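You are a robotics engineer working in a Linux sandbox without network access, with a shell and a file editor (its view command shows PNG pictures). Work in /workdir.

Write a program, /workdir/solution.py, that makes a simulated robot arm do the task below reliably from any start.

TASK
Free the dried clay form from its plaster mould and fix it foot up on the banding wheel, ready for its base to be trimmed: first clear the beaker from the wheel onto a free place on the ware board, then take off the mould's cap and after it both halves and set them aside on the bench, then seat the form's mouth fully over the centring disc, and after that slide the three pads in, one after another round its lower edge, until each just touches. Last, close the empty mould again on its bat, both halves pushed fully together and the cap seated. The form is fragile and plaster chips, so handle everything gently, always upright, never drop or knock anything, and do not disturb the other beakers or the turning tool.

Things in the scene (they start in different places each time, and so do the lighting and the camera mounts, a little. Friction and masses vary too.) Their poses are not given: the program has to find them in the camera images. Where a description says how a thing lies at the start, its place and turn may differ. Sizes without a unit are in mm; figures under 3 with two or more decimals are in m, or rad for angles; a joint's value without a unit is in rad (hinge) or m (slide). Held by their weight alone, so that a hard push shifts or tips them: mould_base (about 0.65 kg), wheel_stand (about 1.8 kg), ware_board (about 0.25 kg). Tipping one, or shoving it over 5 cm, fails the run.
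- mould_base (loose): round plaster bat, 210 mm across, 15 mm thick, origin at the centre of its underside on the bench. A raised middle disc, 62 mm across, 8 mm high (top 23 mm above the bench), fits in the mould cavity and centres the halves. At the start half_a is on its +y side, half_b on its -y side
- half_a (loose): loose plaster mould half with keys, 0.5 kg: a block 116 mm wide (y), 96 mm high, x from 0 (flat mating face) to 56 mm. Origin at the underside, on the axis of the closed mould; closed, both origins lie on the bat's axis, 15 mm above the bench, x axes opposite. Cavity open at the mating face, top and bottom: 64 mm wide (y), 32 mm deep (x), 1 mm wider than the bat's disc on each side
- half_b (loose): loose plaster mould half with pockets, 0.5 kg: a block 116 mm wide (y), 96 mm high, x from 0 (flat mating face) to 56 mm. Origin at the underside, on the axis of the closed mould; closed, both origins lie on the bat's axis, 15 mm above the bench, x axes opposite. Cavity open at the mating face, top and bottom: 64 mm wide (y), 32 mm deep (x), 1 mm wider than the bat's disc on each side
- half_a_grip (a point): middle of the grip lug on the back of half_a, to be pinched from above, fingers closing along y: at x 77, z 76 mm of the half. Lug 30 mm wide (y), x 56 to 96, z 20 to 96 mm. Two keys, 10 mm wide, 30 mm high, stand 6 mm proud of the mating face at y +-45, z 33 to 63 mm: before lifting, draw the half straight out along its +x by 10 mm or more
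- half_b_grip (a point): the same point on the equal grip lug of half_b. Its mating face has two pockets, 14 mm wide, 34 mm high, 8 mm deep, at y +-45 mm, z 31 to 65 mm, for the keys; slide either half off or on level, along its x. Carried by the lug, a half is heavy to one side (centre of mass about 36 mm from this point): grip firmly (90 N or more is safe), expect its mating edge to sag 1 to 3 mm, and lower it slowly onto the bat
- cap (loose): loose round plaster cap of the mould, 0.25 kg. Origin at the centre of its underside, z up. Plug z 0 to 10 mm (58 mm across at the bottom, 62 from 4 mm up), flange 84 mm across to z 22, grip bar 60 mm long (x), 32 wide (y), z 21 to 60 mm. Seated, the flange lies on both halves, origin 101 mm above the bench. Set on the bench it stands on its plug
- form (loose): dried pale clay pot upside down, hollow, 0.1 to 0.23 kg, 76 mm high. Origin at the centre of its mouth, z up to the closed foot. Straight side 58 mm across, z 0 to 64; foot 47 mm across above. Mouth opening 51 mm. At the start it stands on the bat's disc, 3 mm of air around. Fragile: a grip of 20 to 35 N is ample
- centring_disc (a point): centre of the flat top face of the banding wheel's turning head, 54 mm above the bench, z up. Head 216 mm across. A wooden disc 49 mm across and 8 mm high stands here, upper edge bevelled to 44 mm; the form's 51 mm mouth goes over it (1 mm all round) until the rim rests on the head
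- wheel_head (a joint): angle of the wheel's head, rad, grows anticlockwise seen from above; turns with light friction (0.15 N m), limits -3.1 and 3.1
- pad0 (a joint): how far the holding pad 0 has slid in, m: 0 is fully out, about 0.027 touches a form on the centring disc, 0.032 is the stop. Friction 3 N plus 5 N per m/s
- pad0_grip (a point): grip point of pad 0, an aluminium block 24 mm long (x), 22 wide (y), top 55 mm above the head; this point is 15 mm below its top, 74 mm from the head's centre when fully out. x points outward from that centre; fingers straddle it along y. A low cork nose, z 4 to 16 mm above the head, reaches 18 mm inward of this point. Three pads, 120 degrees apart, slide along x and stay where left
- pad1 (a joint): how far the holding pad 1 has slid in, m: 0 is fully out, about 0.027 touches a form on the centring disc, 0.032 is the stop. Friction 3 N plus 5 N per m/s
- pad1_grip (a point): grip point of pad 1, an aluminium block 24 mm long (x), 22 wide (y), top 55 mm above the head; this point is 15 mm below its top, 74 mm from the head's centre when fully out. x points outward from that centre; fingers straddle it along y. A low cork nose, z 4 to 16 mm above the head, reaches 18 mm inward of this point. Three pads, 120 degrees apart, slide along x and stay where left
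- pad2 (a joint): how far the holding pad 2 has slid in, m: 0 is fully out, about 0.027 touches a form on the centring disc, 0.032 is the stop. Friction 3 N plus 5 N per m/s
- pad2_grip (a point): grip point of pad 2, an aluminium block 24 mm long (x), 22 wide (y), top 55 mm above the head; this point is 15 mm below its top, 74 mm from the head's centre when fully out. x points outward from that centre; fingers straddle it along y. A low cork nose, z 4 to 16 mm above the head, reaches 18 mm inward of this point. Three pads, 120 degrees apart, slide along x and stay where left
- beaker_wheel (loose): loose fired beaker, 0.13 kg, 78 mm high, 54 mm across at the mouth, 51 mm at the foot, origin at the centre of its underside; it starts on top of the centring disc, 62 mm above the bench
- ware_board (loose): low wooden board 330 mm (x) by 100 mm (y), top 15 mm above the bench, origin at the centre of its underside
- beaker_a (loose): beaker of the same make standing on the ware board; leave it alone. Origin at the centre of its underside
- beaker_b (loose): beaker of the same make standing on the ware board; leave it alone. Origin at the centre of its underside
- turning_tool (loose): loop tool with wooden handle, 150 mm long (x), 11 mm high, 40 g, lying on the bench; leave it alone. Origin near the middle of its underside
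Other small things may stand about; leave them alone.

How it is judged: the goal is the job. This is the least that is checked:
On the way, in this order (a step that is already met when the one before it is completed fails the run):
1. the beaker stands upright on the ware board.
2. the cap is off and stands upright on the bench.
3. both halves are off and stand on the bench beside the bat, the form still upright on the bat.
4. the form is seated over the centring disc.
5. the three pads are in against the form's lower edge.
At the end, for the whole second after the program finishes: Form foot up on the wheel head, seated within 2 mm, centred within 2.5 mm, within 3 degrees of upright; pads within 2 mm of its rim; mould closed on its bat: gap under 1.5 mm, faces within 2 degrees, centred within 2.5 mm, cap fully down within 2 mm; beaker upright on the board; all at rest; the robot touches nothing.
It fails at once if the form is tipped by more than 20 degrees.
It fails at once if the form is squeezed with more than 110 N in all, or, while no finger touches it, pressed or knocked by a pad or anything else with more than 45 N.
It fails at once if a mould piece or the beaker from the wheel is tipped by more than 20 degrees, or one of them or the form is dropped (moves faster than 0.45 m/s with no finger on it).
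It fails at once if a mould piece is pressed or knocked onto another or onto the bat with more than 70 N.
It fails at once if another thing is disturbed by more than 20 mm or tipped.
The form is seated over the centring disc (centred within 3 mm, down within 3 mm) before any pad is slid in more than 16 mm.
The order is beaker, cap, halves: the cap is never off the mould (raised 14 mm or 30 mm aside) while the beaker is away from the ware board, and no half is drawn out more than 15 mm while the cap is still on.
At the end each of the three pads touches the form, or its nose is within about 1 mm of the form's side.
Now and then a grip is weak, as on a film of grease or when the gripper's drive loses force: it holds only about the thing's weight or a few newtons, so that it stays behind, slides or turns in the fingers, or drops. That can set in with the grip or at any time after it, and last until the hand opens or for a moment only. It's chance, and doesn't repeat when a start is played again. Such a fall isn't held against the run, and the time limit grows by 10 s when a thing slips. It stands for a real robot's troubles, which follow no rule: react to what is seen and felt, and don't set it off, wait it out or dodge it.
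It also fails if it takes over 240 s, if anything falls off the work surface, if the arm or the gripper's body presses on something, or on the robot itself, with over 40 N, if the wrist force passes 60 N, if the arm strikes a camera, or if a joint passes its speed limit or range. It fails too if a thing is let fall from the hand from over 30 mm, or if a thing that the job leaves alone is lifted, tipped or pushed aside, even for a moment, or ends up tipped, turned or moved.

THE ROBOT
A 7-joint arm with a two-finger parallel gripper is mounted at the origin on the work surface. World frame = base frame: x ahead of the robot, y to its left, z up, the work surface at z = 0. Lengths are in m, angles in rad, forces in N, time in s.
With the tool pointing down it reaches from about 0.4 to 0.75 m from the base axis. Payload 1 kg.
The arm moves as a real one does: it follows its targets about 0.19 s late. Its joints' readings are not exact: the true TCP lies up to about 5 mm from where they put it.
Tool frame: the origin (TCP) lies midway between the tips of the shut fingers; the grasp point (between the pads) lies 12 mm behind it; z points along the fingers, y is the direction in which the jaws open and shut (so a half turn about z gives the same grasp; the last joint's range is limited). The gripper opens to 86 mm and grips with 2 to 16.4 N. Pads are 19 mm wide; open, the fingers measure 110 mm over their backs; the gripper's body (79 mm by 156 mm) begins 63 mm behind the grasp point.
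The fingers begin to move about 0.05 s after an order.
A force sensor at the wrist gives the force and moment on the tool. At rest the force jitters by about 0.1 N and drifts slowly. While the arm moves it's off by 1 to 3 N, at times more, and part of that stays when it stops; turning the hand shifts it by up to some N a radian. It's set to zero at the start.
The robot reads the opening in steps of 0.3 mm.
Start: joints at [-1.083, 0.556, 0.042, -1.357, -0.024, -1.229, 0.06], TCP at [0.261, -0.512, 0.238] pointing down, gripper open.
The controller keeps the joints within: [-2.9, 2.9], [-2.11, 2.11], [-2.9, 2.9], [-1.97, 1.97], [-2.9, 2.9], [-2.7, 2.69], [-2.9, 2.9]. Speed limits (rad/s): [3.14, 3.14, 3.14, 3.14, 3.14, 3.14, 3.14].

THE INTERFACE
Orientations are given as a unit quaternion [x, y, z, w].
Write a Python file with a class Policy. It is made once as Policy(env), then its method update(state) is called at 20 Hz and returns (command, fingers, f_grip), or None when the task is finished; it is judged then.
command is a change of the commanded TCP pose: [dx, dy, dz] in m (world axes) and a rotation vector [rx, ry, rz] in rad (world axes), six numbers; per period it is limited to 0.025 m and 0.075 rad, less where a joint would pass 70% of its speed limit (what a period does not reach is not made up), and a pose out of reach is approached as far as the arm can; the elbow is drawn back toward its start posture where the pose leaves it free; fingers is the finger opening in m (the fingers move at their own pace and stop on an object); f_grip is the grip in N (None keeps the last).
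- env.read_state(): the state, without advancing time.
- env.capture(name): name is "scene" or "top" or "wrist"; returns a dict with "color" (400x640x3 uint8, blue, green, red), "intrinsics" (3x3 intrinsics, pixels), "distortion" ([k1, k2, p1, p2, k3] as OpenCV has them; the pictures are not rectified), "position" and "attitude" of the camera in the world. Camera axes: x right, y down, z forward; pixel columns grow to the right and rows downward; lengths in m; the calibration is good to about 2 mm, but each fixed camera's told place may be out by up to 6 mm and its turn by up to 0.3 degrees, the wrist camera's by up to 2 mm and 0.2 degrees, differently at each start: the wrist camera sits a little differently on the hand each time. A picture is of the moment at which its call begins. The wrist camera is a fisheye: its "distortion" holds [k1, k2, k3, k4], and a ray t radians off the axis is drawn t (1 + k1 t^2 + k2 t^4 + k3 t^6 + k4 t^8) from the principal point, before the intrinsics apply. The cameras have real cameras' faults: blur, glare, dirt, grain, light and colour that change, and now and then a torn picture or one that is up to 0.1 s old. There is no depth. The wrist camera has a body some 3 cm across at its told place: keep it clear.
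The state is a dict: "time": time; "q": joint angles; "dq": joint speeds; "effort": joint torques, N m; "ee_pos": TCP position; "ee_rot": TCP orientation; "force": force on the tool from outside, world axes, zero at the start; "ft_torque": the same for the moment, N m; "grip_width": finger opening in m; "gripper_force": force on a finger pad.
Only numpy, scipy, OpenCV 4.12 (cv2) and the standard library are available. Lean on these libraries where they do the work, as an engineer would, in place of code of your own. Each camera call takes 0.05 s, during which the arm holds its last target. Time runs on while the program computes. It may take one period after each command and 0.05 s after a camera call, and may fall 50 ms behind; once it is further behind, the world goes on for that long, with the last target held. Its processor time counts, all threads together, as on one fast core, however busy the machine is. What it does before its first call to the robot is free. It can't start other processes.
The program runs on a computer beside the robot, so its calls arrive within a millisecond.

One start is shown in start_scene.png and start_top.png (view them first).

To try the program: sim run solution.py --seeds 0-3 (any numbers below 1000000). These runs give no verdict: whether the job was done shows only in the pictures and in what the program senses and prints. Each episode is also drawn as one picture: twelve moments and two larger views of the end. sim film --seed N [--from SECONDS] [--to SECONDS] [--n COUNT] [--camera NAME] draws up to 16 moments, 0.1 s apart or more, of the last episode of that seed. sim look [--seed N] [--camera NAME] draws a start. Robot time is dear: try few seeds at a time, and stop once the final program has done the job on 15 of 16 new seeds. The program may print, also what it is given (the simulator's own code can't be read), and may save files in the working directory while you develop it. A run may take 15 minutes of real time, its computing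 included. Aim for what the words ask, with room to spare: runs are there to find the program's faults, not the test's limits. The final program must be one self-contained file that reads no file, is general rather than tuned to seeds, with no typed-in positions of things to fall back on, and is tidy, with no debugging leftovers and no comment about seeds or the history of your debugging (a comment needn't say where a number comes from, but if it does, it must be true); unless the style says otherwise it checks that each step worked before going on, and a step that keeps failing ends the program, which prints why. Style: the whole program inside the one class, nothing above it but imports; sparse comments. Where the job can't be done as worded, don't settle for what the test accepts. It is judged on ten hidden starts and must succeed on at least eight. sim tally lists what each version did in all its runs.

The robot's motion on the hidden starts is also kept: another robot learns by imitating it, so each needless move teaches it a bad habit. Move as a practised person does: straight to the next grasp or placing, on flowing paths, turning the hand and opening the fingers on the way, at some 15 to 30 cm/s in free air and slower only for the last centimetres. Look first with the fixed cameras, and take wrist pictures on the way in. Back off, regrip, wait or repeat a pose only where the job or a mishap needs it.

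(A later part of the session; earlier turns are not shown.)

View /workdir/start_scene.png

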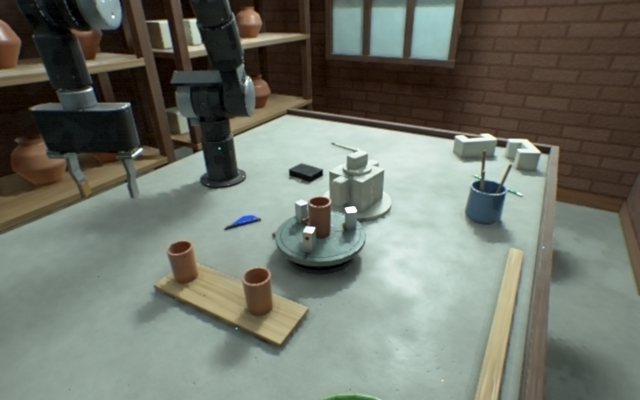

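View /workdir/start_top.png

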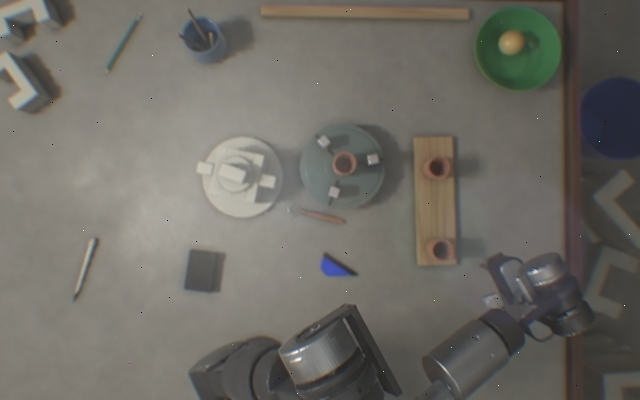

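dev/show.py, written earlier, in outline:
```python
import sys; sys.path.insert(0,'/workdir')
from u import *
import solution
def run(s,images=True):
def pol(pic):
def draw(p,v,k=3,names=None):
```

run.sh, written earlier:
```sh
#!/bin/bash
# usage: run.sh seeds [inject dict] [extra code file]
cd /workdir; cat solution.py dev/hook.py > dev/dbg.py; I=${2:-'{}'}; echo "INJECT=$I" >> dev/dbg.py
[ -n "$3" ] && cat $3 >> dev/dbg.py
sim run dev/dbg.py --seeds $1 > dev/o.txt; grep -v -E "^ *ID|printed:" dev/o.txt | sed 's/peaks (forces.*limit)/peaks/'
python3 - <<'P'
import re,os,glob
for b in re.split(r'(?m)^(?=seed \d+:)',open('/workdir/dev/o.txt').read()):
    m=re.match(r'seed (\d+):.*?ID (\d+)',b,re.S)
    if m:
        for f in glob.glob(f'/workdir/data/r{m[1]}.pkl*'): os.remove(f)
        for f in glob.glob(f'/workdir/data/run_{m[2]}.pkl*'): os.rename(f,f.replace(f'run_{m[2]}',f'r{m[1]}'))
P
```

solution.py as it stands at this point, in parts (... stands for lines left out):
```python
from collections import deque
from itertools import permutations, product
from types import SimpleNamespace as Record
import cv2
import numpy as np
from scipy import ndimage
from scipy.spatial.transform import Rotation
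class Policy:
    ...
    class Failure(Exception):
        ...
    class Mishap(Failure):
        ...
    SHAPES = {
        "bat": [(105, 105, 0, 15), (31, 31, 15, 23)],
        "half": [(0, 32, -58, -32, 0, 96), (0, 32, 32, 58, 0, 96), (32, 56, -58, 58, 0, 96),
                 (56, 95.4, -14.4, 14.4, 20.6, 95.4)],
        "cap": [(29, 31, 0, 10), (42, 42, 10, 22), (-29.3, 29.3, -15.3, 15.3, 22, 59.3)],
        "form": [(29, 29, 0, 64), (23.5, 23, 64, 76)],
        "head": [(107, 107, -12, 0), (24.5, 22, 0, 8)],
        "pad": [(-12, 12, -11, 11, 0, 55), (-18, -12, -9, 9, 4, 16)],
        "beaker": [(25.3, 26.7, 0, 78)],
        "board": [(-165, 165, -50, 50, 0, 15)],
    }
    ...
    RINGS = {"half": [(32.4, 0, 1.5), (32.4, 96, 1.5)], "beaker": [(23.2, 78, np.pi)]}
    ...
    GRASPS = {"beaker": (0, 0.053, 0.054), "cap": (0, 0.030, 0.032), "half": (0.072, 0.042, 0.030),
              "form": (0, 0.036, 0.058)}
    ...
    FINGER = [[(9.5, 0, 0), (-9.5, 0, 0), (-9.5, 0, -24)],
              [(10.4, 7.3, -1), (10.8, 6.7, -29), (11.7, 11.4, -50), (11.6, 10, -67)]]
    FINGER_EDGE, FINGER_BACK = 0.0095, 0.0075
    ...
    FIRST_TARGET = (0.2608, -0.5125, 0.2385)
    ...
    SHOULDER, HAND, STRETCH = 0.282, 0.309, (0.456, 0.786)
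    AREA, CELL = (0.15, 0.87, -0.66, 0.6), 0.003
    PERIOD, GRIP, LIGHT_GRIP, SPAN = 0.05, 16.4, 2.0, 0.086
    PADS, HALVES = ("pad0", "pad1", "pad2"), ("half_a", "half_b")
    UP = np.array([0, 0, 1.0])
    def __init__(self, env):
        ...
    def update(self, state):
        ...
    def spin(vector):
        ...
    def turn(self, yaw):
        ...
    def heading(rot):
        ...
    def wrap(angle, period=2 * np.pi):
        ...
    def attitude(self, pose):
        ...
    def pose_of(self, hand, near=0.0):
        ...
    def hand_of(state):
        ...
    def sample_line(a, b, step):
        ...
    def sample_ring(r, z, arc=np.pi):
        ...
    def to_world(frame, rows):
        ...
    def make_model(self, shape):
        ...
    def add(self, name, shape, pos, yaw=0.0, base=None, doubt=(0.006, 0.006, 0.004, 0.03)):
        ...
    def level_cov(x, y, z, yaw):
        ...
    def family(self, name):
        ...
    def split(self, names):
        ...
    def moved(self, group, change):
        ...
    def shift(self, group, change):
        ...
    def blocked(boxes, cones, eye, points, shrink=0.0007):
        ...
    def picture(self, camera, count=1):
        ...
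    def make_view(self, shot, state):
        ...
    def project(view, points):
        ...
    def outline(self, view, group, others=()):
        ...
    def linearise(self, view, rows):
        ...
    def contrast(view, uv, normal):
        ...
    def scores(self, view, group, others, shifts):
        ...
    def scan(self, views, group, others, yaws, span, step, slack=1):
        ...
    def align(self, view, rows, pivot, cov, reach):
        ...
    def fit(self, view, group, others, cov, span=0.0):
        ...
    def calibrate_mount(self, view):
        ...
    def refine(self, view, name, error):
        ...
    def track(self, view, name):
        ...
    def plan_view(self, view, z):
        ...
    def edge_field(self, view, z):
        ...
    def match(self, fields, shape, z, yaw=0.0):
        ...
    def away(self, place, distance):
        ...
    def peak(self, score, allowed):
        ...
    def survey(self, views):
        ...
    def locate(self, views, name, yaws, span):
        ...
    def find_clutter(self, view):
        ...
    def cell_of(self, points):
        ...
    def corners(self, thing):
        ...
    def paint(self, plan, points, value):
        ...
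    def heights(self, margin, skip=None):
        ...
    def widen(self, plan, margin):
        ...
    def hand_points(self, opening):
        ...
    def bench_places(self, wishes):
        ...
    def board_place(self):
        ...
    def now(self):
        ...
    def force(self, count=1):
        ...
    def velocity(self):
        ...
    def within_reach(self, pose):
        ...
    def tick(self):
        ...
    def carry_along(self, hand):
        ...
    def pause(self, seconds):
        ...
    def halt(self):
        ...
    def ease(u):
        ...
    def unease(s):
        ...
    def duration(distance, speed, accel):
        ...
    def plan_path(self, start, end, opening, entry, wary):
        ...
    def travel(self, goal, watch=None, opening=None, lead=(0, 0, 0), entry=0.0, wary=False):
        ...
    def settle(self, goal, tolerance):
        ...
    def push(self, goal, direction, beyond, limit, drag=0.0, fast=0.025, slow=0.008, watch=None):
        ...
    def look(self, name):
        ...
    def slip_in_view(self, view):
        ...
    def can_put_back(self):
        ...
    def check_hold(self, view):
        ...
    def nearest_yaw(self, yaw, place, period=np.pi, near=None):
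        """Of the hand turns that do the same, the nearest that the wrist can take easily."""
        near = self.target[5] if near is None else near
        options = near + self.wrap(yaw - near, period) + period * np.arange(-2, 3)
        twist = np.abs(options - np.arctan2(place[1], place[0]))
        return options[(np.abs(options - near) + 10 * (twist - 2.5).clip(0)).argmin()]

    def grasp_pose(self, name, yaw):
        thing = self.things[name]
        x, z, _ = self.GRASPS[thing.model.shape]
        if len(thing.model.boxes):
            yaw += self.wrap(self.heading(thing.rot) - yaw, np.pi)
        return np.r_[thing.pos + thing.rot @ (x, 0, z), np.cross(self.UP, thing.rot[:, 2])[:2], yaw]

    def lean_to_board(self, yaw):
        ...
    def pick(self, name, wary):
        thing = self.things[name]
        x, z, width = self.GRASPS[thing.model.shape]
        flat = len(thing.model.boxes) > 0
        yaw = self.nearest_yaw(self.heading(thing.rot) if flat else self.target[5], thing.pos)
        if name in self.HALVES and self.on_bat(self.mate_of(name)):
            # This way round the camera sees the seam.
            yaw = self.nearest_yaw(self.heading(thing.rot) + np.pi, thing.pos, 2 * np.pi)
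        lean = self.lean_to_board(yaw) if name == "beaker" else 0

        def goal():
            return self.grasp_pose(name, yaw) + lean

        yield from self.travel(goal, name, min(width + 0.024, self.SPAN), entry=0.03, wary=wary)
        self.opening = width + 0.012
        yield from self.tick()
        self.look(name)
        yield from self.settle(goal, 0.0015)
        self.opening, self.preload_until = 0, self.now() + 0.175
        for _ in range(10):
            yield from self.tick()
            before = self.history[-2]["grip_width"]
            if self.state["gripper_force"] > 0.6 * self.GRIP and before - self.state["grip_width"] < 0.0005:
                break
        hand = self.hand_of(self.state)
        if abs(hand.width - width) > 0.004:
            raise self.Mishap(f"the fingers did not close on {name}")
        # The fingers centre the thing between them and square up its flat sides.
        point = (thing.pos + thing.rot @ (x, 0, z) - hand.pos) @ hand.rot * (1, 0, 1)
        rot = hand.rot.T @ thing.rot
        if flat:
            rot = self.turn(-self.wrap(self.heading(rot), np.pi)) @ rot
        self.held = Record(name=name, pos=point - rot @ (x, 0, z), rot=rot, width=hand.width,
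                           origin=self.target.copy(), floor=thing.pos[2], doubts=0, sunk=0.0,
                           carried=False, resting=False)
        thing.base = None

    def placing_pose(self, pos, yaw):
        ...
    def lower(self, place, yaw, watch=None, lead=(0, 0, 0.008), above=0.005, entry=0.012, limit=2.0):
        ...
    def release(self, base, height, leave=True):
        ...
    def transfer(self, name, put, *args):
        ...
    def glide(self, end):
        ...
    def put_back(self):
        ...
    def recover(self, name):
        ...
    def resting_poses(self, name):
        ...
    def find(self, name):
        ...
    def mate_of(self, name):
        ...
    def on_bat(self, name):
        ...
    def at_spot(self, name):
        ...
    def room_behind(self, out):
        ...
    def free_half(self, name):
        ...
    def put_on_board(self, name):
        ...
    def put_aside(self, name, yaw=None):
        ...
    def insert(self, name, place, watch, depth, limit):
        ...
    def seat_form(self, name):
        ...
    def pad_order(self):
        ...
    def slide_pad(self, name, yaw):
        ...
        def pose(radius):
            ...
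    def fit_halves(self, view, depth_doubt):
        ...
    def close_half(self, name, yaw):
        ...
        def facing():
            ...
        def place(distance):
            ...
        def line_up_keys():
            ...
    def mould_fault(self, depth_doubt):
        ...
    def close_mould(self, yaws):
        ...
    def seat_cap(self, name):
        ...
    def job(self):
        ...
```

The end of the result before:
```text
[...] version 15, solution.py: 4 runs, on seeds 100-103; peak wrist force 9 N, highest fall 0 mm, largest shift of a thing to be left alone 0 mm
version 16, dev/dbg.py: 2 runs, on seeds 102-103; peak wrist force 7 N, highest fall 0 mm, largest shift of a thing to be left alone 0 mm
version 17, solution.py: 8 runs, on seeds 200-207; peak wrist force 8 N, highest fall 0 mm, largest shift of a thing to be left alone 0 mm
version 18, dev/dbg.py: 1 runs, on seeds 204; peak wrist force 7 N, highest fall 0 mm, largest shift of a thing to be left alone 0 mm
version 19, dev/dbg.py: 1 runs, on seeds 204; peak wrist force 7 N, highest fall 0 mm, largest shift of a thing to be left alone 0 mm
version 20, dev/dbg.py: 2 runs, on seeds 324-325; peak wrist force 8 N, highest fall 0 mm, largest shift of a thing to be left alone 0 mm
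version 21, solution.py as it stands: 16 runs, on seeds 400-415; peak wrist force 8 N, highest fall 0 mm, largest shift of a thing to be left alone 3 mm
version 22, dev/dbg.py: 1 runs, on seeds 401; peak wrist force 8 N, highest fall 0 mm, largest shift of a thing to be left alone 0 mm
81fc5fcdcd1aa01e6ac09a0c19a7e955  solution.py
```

```bash
cd /workdir && sim tally --help; sim film --help; sim --help; cat dev/ends.py; ls; ls pics | head -50
```

```text
usage: sim tally [-h] [program]

positional arguments:
  program

options:
  -h, --help  show this help message and exit
usage: sim film [-h] [--seed SEED] [--from START] [--to STOP] [--n N]
                [--camera CAMERA]

options:
  -h, --help       show this help message and exit
  --seed SEED
  --from START
  --to STOP
  --n N
  --camera CAMERA
usage: sim [-h] {run,look,film,tally} ...

positional arguments:
  {run,look,film,tally}

options:
  -h, --help            show this help message and exit
import cv2,sys,glob,numpy as np,os
ims=[]
for s in sys.argv[1:]:
    f=max(glob.glob(f'/workdir/pics/film_*_{s}.png'),key=os.path.getmtime); im=cv2.imread(f)
    e=im[675:]; w=e[80:330,200:450]; t=e[60:330,680:1110]
    row=np.hstack([cv2.resize(w,(540,540),interpolation=cv2.INTER_CUBIC),cv2.resize(t,(860,540),interpolation=cv2.INTER_CUBIC),cv2.resize(im[450:675,900:1200],(720,540),interpolation=cv2.INTER_CUBIC)])
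    cv2.putText(row,s,(10,40),0,1.2,(0,0,255),2); ims.append(row)
cv2.imwrite('/workdir/pics/a.png',np.vstack(ims))
data
dev
pics
solution.py
start_scene.png
start_top.png
a.png
b.png
film_100_408.png
film_100_409.png
film_100_410.png
film_100_411.png
film_104_412.png
film_104_413.png
film_104_414.png
film_104_415.png
film_21_0.png
film_22_0.png
film_23_0.png
film_25_1.png
film_25_2.png
film_29_3.png
film_29_4.png
film_29_5.png
film_29_6.png
film_30_5.png
film_31_9.png
film_32_9.png
film_33_14.png
film_34_14.png
film_35_14.png
film_36_11.png
film_39_16.png
film_39_17.png
film_39_18.png
film_43_100.png
film_43_101.png
film_43_102.png
film_43_103.png
film_45_102.png
film_45_103.png
film_49_200.png
film_49_201.png
film_49_202.png
film_49_203.png
film_53_204.png
film_53_205.png
film_53_206.png
film_53_207.png
film_54_204.png
film_55_204.png
film_87_324.png
film_87_325.png
film_91_400.png
film_91_401.png
film_91_402.png
```

```bash
cd /workdir && sim film --seed 413 --n 2 --camera top; ls -t pics | head -3; python3 -c "
import cv2,glob,os
f=max(glob.glob('pics/*.png'),key=os.path.getmtime);print(f,cv2.imread(f).shape)"
```

```text
picture: /workdir/pics/part_5_413.png
part_5_413.png
a.png
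film_104_415.png
pics/part_5_413.png (450, 1200, 3)
```

View /workdir/pics/part_5_413.png

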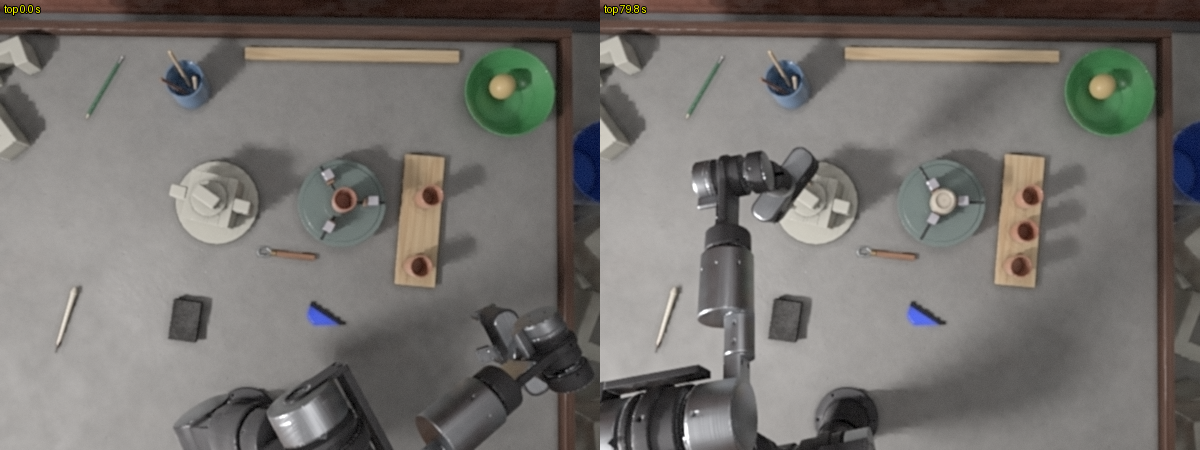

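```bash
cd /workdir && for s in $(seq 400 415); do sim film --seed $s --n 2 --camera top >/dev/null; done; cat > dev/diff.py <<'E'
import cv2,sys,glob,numpy as np,os
ims=[]
for s in sys.argv[1:]:
    f=max(glob.glob(f'/workdir/pics/part_*_{s}.png'),key=os.path.getmtime); im=cv2.imread(f).astype(np.float32)
    a,b=im[:,:600],im[:,600:]
    def hp(x):
        g=np.log(x.mean(2)+10); return cv2.GaussianBlur(g,(0,0),0.7)-cv2.GaussianBlur(g,(0,0),4)
    d=(128+500*(hp(b)-hp(a))).clip(0,255).astype(np.uint8)[30:370,40:510]
    d=cv2.cvtColor(d,cv2.COLOR_GRAY2BGR); cv2.putText(d,s,(5,25),0,0.8,(0,0,255),2); ims.append(d)
cv2.imwrite('/workdir/pics/b.png',np.vstack([np.hstack(ims[i:i+4]) for i in range(0,len(ims),4)]))
E
python3 dev/diff.py $(seq 400 415)
```

View /workdir/pics/b.png

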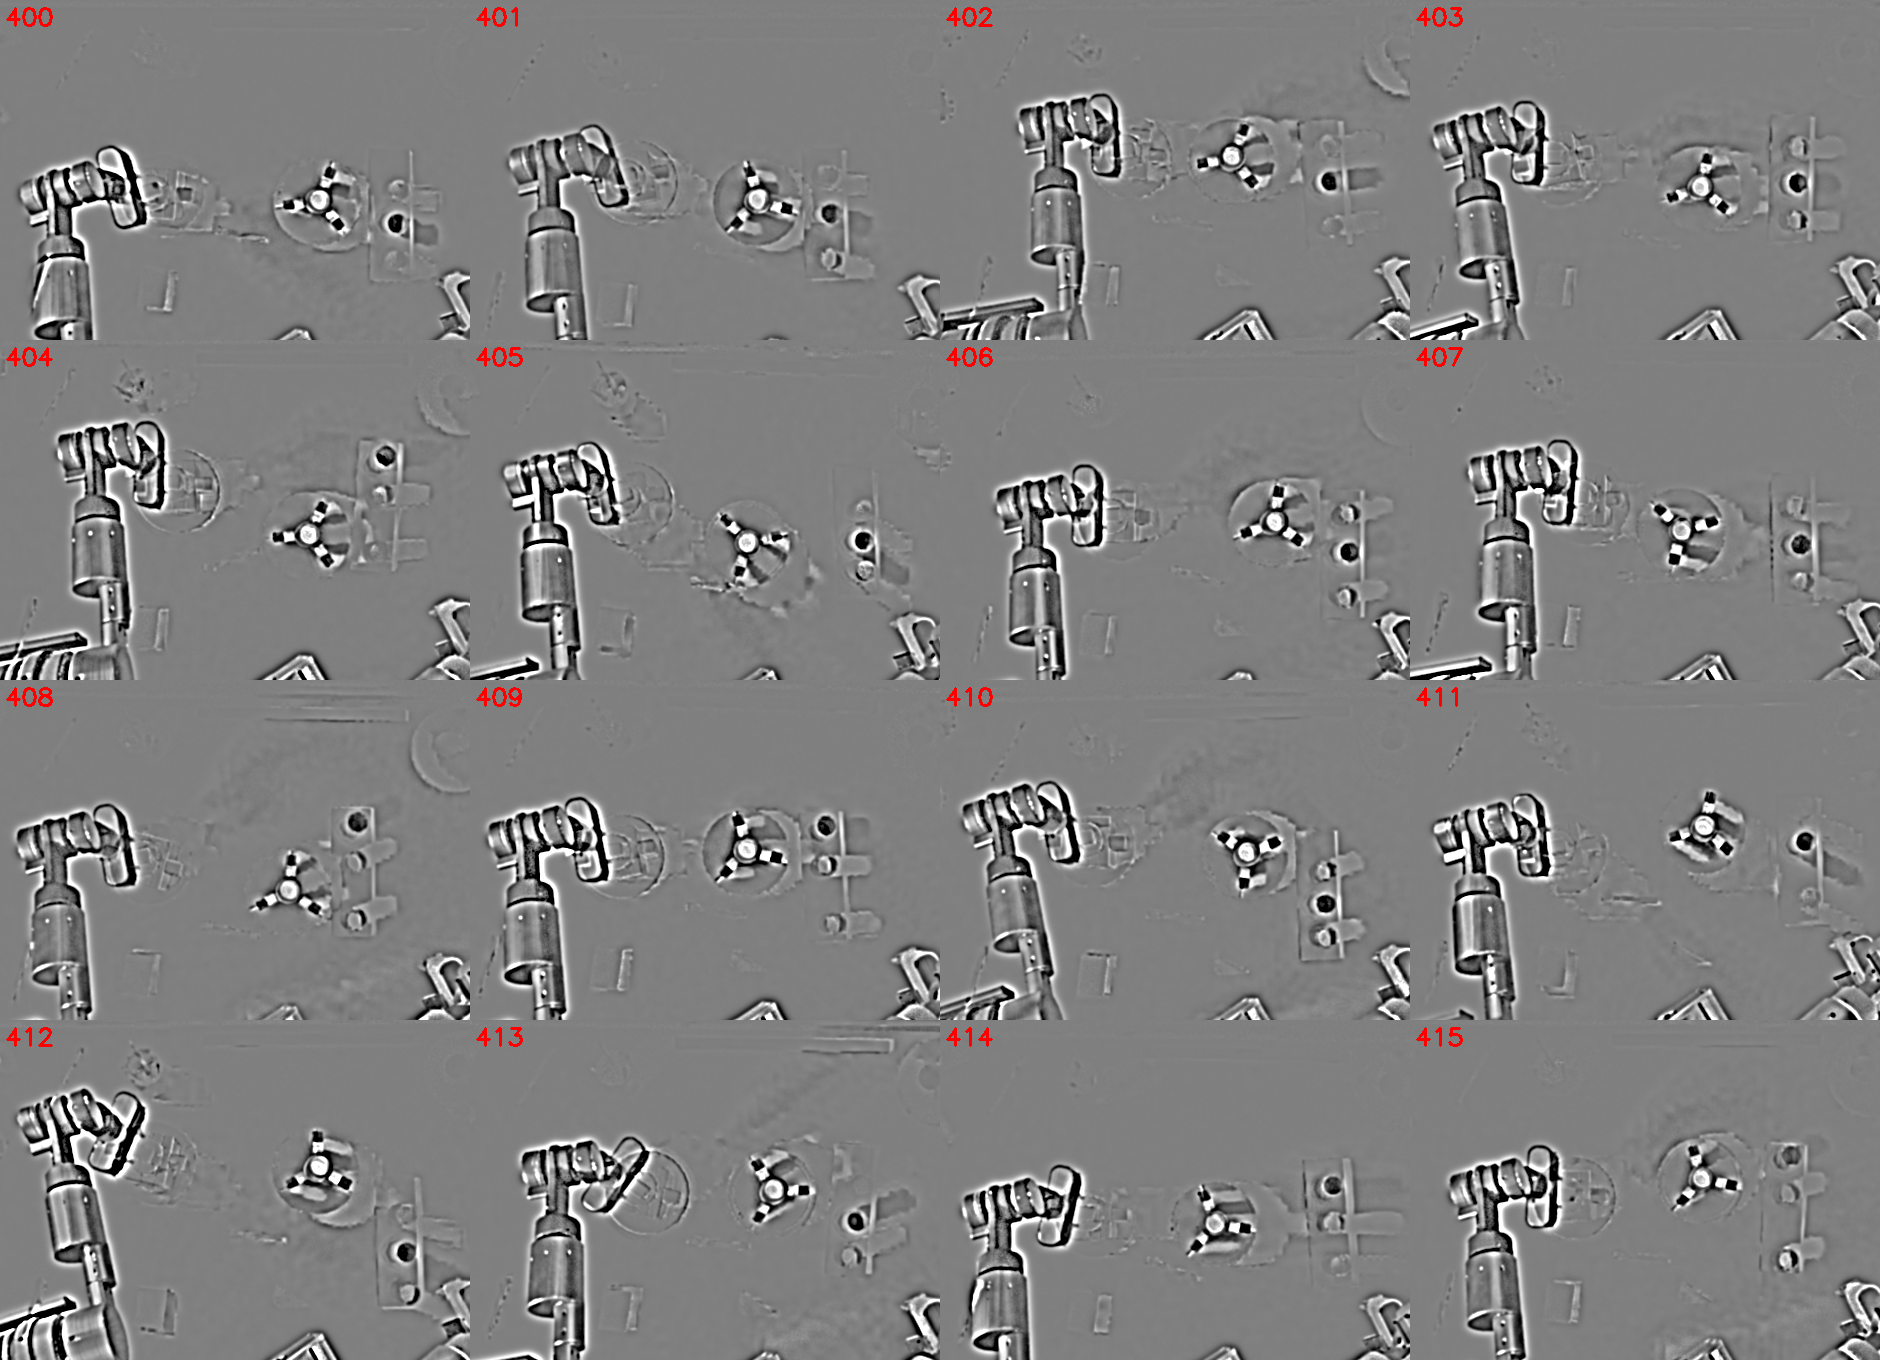

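```bash
cd /workdir && python3 - <<'E'
import cv2,glob,os,numpy as np
f=max(glob.glob('pics/part_*_405.png'),key=os.path.getmtime); im=cv2.imread(f)
a,b=im[:,:600],im[:,600:]
c=lambda x:cv2.resize(x[140:320,220:480],None,fx=4,fy=4,interpolation=cv2.INTER_CUBIC)
cv2.imwrite('pics/b.png',np.hstack([c(a),c(b)]))
E
sim film --seed 405 --n 16 --from 2 --to 62 --camera top
```

View /workdir/pics/b.png

```text
picture: /workdir/pics/part_22_405.png
```

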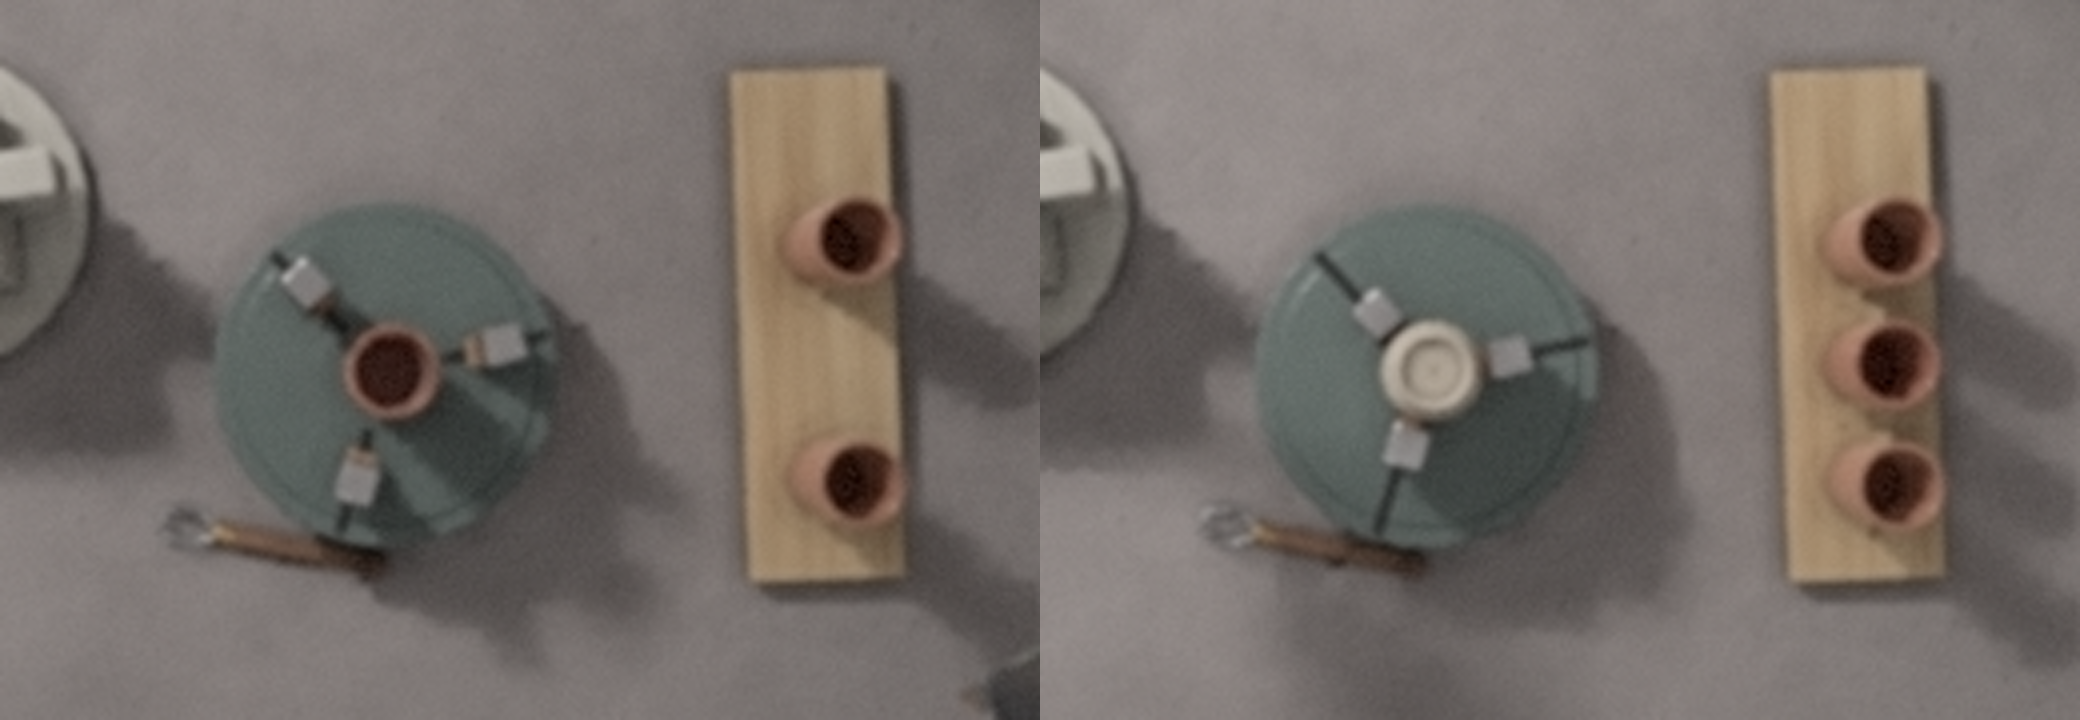

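```bash
cd /workdir && sim film --seed 405 --n 12 --from 4.4 --to 7.7 --camera wrist; sim film --seed 405 --n 12 --from 4.4 --to 7.7 --camera scene
```

```text
picture: /workdir/pics/part_23_405.png
picture: /workdir/pics/part_24_405.png
```

View /workdir/pics/part_23_405.png

View /workdir/pics/part_24_405.png

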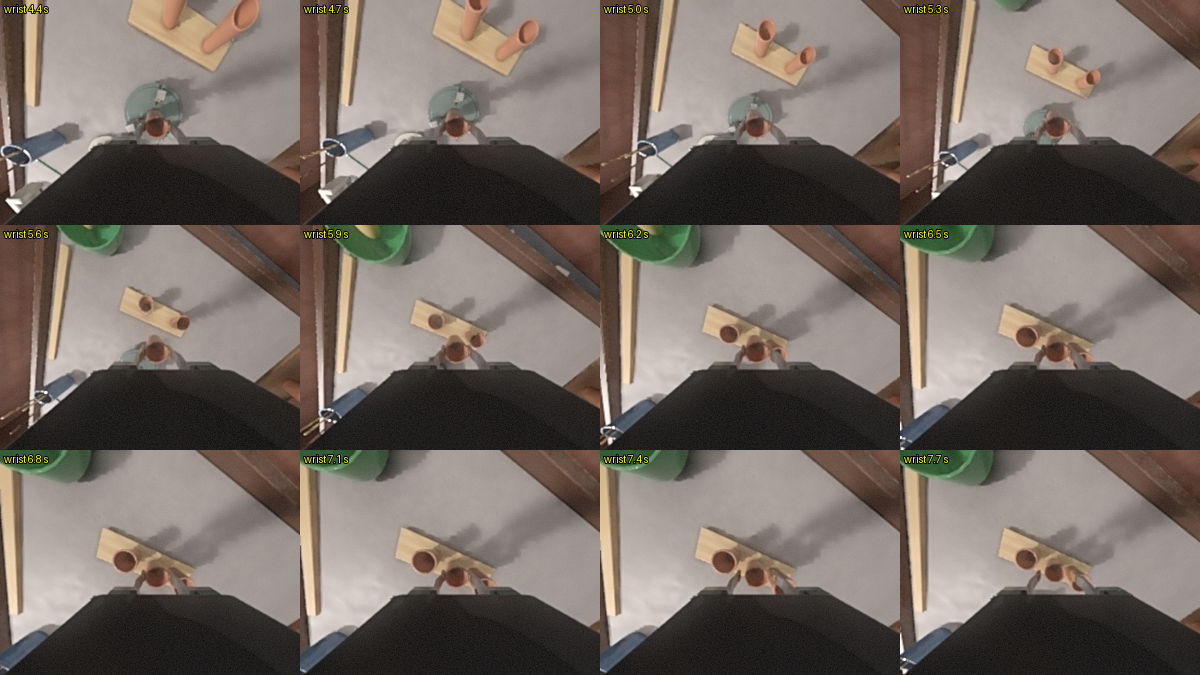

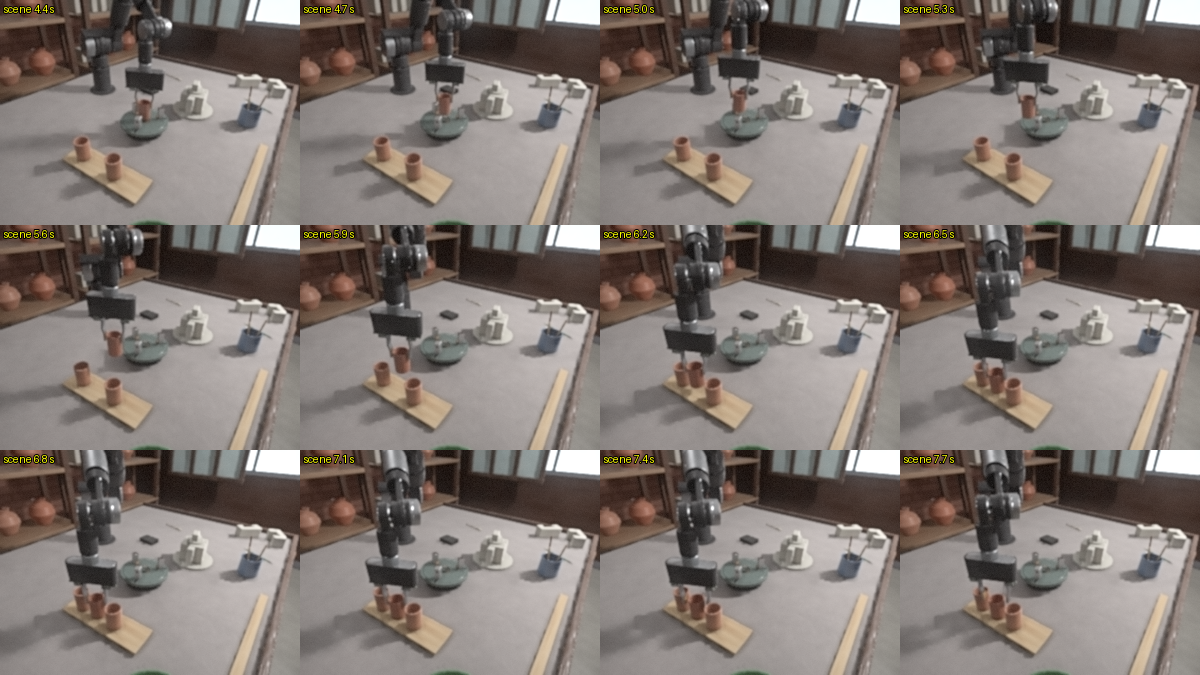

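```bash
cd /workdir && cat dev/t12.py; cat dev/run.sh; ls data | head -80 | tr '\n' ' '; sim film --seed 415 --n 16 --from 35 --to 47 --camera wrist
```

```text
from show import *
out=[];S={}
for s in [*range(20),*range(300,330)]:
    d=load(s);p=solution.Policy(None)
    vs=[p.make_view(dict(d[n][0],color=np.median([c['color'] for c in d[n]],0).astype(np.uint8)),d['state']) for n in('top','scene')]
    p.survey(vs);T=p.things;h=T['half_b'];w=T['head'].pos
    S[s]={n:(t.model.shape,t.pos,t.rot,t.base) for n,t in T.items()}
    cl=[min(np.linalg.norm((h.pos+h.rot@(.096+dd,y,0)-w)[:2]) for y in(-.015,0,.015))*1e3-108 for dd in(.028,.043)]
    out.append((round(cl[1]),round(cl[0]),s,round(np.linalg.norm((w-h.pos)[:2])*1e3)))
pickle.dump(S,open('../data/surveys.pkl','wb'))
print(sorted(out)[:14])
print('bat',np.ptp([S[s]['bat'][1] for s in S],0)*1e3,np.min([S[s]['bat'][1] for s in S],0)*1e3,'wheel',np.max([S[s]['head'][1] for s in S],0)*1e3,np.min([S[s]['head'][1] for s in S],0)*1e3)
#!/bin/bash
# usage: run.sh seeds [inject dict] [extra code file]
cd /workdir; cat solution.py dev/hook.py > dev/dbg.py; I=${2:-'{}'}; echo "INJECT=$I" >> dev/dbg.py
[ -n "$3" ] && cat $3 >> dev/dbg.py
sim run dev/dbg.py --seeds $1 > dev/o.txt; grep -v -E "^ *ID|printed:" dev/o.txt | sed 's/peaks (forces.*limit)/peaks/'
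python3 - <<'P'
import re,os,glob
for b in re.split(r'(?m)^(?=seed \d+:)',open('/workdir/dev/o.txt').read()):
    m=re.match(r'seed (\d+):.*?ID (\d+)',b,re.S)
    if m:
        for f in glob.glob(f'/workdir/data/r{m[1]}.pkl*'): os.remove(f)
        for f in glob.glob(f'/workdir/data/run_{m[2]}.pkl*'): os.rename(f,f.replace(f'run_{m[2]}',f'r{m[1]}'))
P
ex1.pkl r102.pkl.00 r102.pkl.01 r102.pkl.02 r103.pkl.00 r103.pkl.01 r103.pkl.02 r204.pkl.00 r204.pkl.01 r204.pkl.02 r324.pkl.00 r324.pkl.01 r324.pkl.02 r325.pkl.00 r325.pkl.01 r325.pkl.02 r401.pkl.00 r401.pkl.01 r401.pkl.02 s0.pkl s1.pkl s10.pkl s11.pkl s12.pkl s13.pkl s14.pkl s15.pkl s16.pkl s17.pkl s18.pkl s19.pkl s2.pkl s3.pkl s300.pkl s301.pkl s302.pkl s303.pkl s304.pkl s305.pkl s306.pkl s307.pkl s308.pkl s309.pkl s310.pkl s311.pkl s312.pkl s313.pkl s314.pkl s315.pkl s316.pkl s317.pkl s318.pkl s319.pkl s320.pkl s321.pkl s322.pkl s323.pkl s324.pkl s325.pkl s326.pkl s327.pkl s328.pkl s329.pkl s4.pkl s5.pkl s6.pkl s7.pkl s8.pkl s9.pkl surveys.pkl picture: /workdir/pics/part_25_415.png
```

View /workdir/pics/part_25_415.png

```bash
cd /workdir/dev && cat > t13.py <<'E'
from show import *
from types import SimpleNamespace as R
S=pickle.load(open('../data/surveys.pkl','rb'))
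y0=None;rows=[]
for s,T in S.items():
    p=solution.Policy(None)
    if y0 is None: y0=p.pose_of(p.hand_of(load(s)['state']))[5]; print('start yaw',y0)
    for n,(sh,pos,rot,base) in T.items():
        p.add(n,sh,pos,p.heading(rot),base)
    b=p.things['board'];w=b.pos+b.rot@p.board_place()
    def clear(yaw):
        o=[]
        for n in('beaker_a','beaker_b'):
            d=np.abs((p.things[n].pos-w)@p.turn(yaw))[:2]
            o.append(np.linalg.norm((d-(.0105,.046)).clip(0))-.027)
        return round(min(o)*1e3)
    off=p.wrap(y0-p.heading(b.rot),np.pi)
    gap=min(np.linalg.norm(p.things[n].pos-w) for n in('beaker_a','beaker_b'))
    rows.append((clear(y0),clear(y0-off+np.clip(off,-.6,.6)),round(gap*1e3),round(off,2),round(p.wrap(p.heading(p.things['cap'].rot)+np.pi/2,np.pi)-np.pi/2,2),s))
for r in sorted(rows)[:25]:print(r)
r=np.array(rows);print(r.min(0),r.max(0))
E
OPENBLAS_NUM_THREADS=1 python3 t13.py
```

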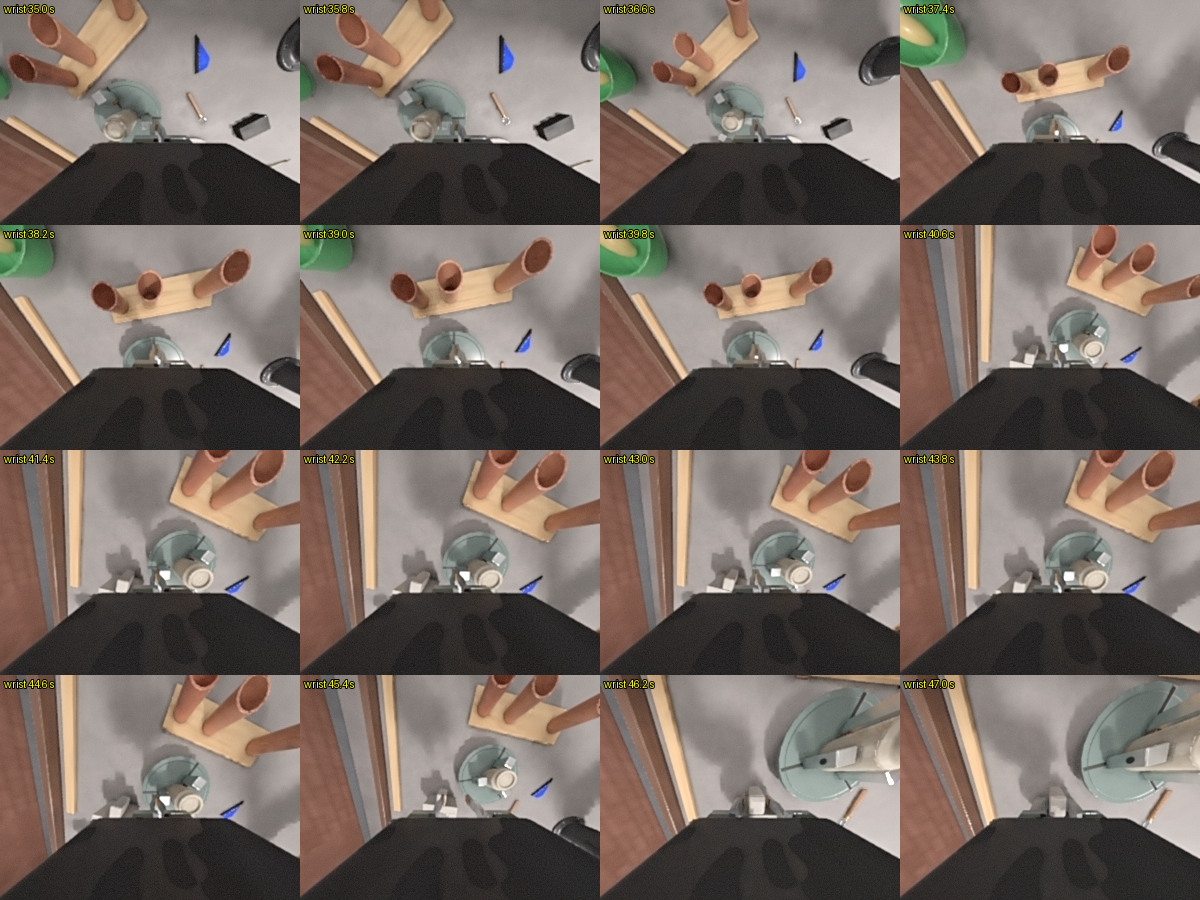

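```text
start yaw -1.099394230634882
(7, 24, 78, np.float64(-1.07), np.float64(-2.09), 5)
(7, 27, 76, np.float64(-1.14), np.float64(-1.7), 306)
(8, 27, 78, np.float64(-1.08), np.float64(-1.7), 322)
(9, 26, 81, np.float64(-1.08), np.float64(-1.96), 328)
(11, 26, 85, np.float64(-1.17), np.float64(-1.83), 16)
(11, 32, 82, np.float64(-1.16), np.float64(-1.7), 313)
(13, 30, 81, np.float64(-1.03), np.float64(-1.57), 318)
(14, 33, 85, np.float64(-1.14), np.float64(-1.96), 303)
(16, 33, 84, np.float64(-1.03), np.float64(-1.18), 9)
(16, 33, 90, np.float64(-1.15), np.float64(-1.57), 321)
(16, 37, 87, np.float64(-1.14), np.float64(-1.96), 12)
(17, 31, 90, np.float64(-1.04), np.float64(-1.31), 304)
(17, 32, 89, np.float64(-1.05), np.float64(-1.31), 15)
(17, 37, 89, np.float64(-1.17), np.float64(-1.96), 310)
(18, 33, 91, np.float64(-1.08), np.float64(-1.57), 14)
(18, 33, 92, np.float64(-1.09), np.float64(-1.31), 308)
(18, 35, 90, np.float64(-1.08), np.float64(-1.18), 325)
(18, 37, 92, np.float64(-1.17), np.float64(-1.18), 315)
(19, 37, 91, np.float64(-1.13), np.float64(-1.44), 19)
(19, 37, 92, np.float64(-1.17), np.float64(-1.57), 1)
(19, 38, 92, np.float64(-1.16), np.float64(-1.7), 4)
(19, 39, 92, np.float64(-1.17), np.float64(-1.18), 320)
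(20, 33, 94, np.float64(-1.06), np.float64(-1.7), 300)
(20, 35, 91, np.float64(-1.03), np.float64(-2.09), 319)
(20, 38, 92, np.float64(-1.12), np.float64(-1.7), 3)
[ 7.0 24.0 76.0 -1.2 -2.1  0.0] [ 47.0  62.0 120.0  -1.0  -1.2 329.0]
```

```bash
cd /workdir && cp solution.py dev/v21.py && python3 - <<'E'
s=open('solution.py').read()
old='''        flat = len(thing.model.boxes) > 0
        yaw = self.nearest_yaw(self.heading(thing.rot) if flat else self.target[5], thing.pos)
        if name in self.HALVES and self.on_bat(self.mate_of(name)):
            # This way round the camera sees the seam.
            yaw = self.nearest_yaw(self.heading(thing.rot) + np.pi, thing.pos, 2 * np.pi)
        lean'''
new='''        yaw = self.grasp_yaw(name)
        lean'''
assert old in s; s=s.replace(old,new)
old='''        if flat:
            rot = self.turn(-self.wrap'''
new='''        if len(thing.model.boxes):
            rot = self.turn(-self.wrap'''
assert old in s; s=s.replace(old,new)
old='''    def grasp_pose(self, name, yaw):
'''
new='''    def grasp_yaw(self, name):
        thing, present = self.things[name], self.target[5]
        if name == "form":
            return self.nearest_yaw(present, thing.pos)
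        if name == "beaker":
            # With the jaws across the ware board, the opening fingers miss the other beakers.
            off = self.wrap(present - self.heading(self.things["board"].rot), np.pi)
            return self.nearest_yaw(present - off + np.clip(off, -0.6, 0.6), thing.pos)
        if name == "cap":
            return self.nearest_yaw(self.heading(thing.rot), thing.pos, near=self.grasp_yaw("half_a"))
        if self.on_bat(self.mate_of(name)):
            # This way round the camera sees the seam.
            return self.nearest_yaw(self.heading(thing.rot) + np.pi, thing.pos, 2 * np.pi)
        return self.nearest_yaw(self.heading(thing.rot), thing.pos)

    def grasp_pose(self, name, yaw):
'''
assert s.count(old)==1; s=s.replace(old,new)
open('solution.py','w').write(s)
E
diff dev/v21.py solution.py; awk 'length>110' solution.py; dev/run.sh 405; dev/run.sh 415; sim tally | tail -3
```

```text
830a831,845
>     def grasp_yaw(self, name):
>         thing, present = self.things[name], self.target[5]
>         if name == "form":
>             return self.nearest_yaw(present, thing.pos)
>         if name == "beaker":
>             # With the jaws across the ware board, the opening fingers miss the other beakers.
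>             off = self.wrap(present - self.heading(self.things["board"].rot), np.pi)
>             return self.nearest_yaw(present - off + np.clip(off, -0.6, 0.6), thing.pos)
>         if name == "cap":
>             return self.nearest_yaw(self.heading(thing.rot), thing.pos, near=self.grasp_yaw("half_a"))
>         if self.on_bat(self.mate_of(name)):
>             # This way round the camera sees the seam.
>             return self.nearest_yaw(self.heading(thing.rot) + np.pi, thing.pos, 2 * np.pi)
>         return self.nearest_yaw(self.heading(thing.rot), thing.pos)
> 
848,852c863
<         flat = len(thing.model.boxes) > 0
<         yaw = self.nearest_yaw(self.heading(thing.rot) if flat else self.target[5], thing.pos)
<         if name in self.HALVES and self.on_bat(self.mate_of(name)):
<             # This way round the camera sees the seam.
<             yaw = self.nearest_yaw(self.heading(thing.rot) + np.pi, thing.pos, 2 * np.pi)
---
>         yaw = self.grasp_yaw(name)
875c886
<         if flat:
---
>         if len(thing.model.boxes):
seed 405: ran (66.03 s, 0.98 s of it while the program computed)
  peaks: {'wrist_N': 6.98, 'joint_speed': 0.35}
    Done.
seed 405 drawn, picture: /workdir/pics/film_105_405.png
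1 run
seed 415: ran (65.83 s, 0.48 s of it while the program computed)
  peaks: {'wrist_N': 7.27, 'joint_speed': 0.36}
    Done.
seed 415 drawn, picture: /workdir/pics/film_106_415.png
1 run
version 22, dev/dbg.py: 1 runs, on seeds 401; peak wrist force 8 N, highest fall 0 mm, largest shift of a thing to be left alone 0 mm
version 23, dev/dbg.py: 2 runs, on seeds 405,415; peak wrist force 7 N, highest fall 0 mm, largest shift of a thing to be left alone 0 mm
The program as it stands hasn't run.
```

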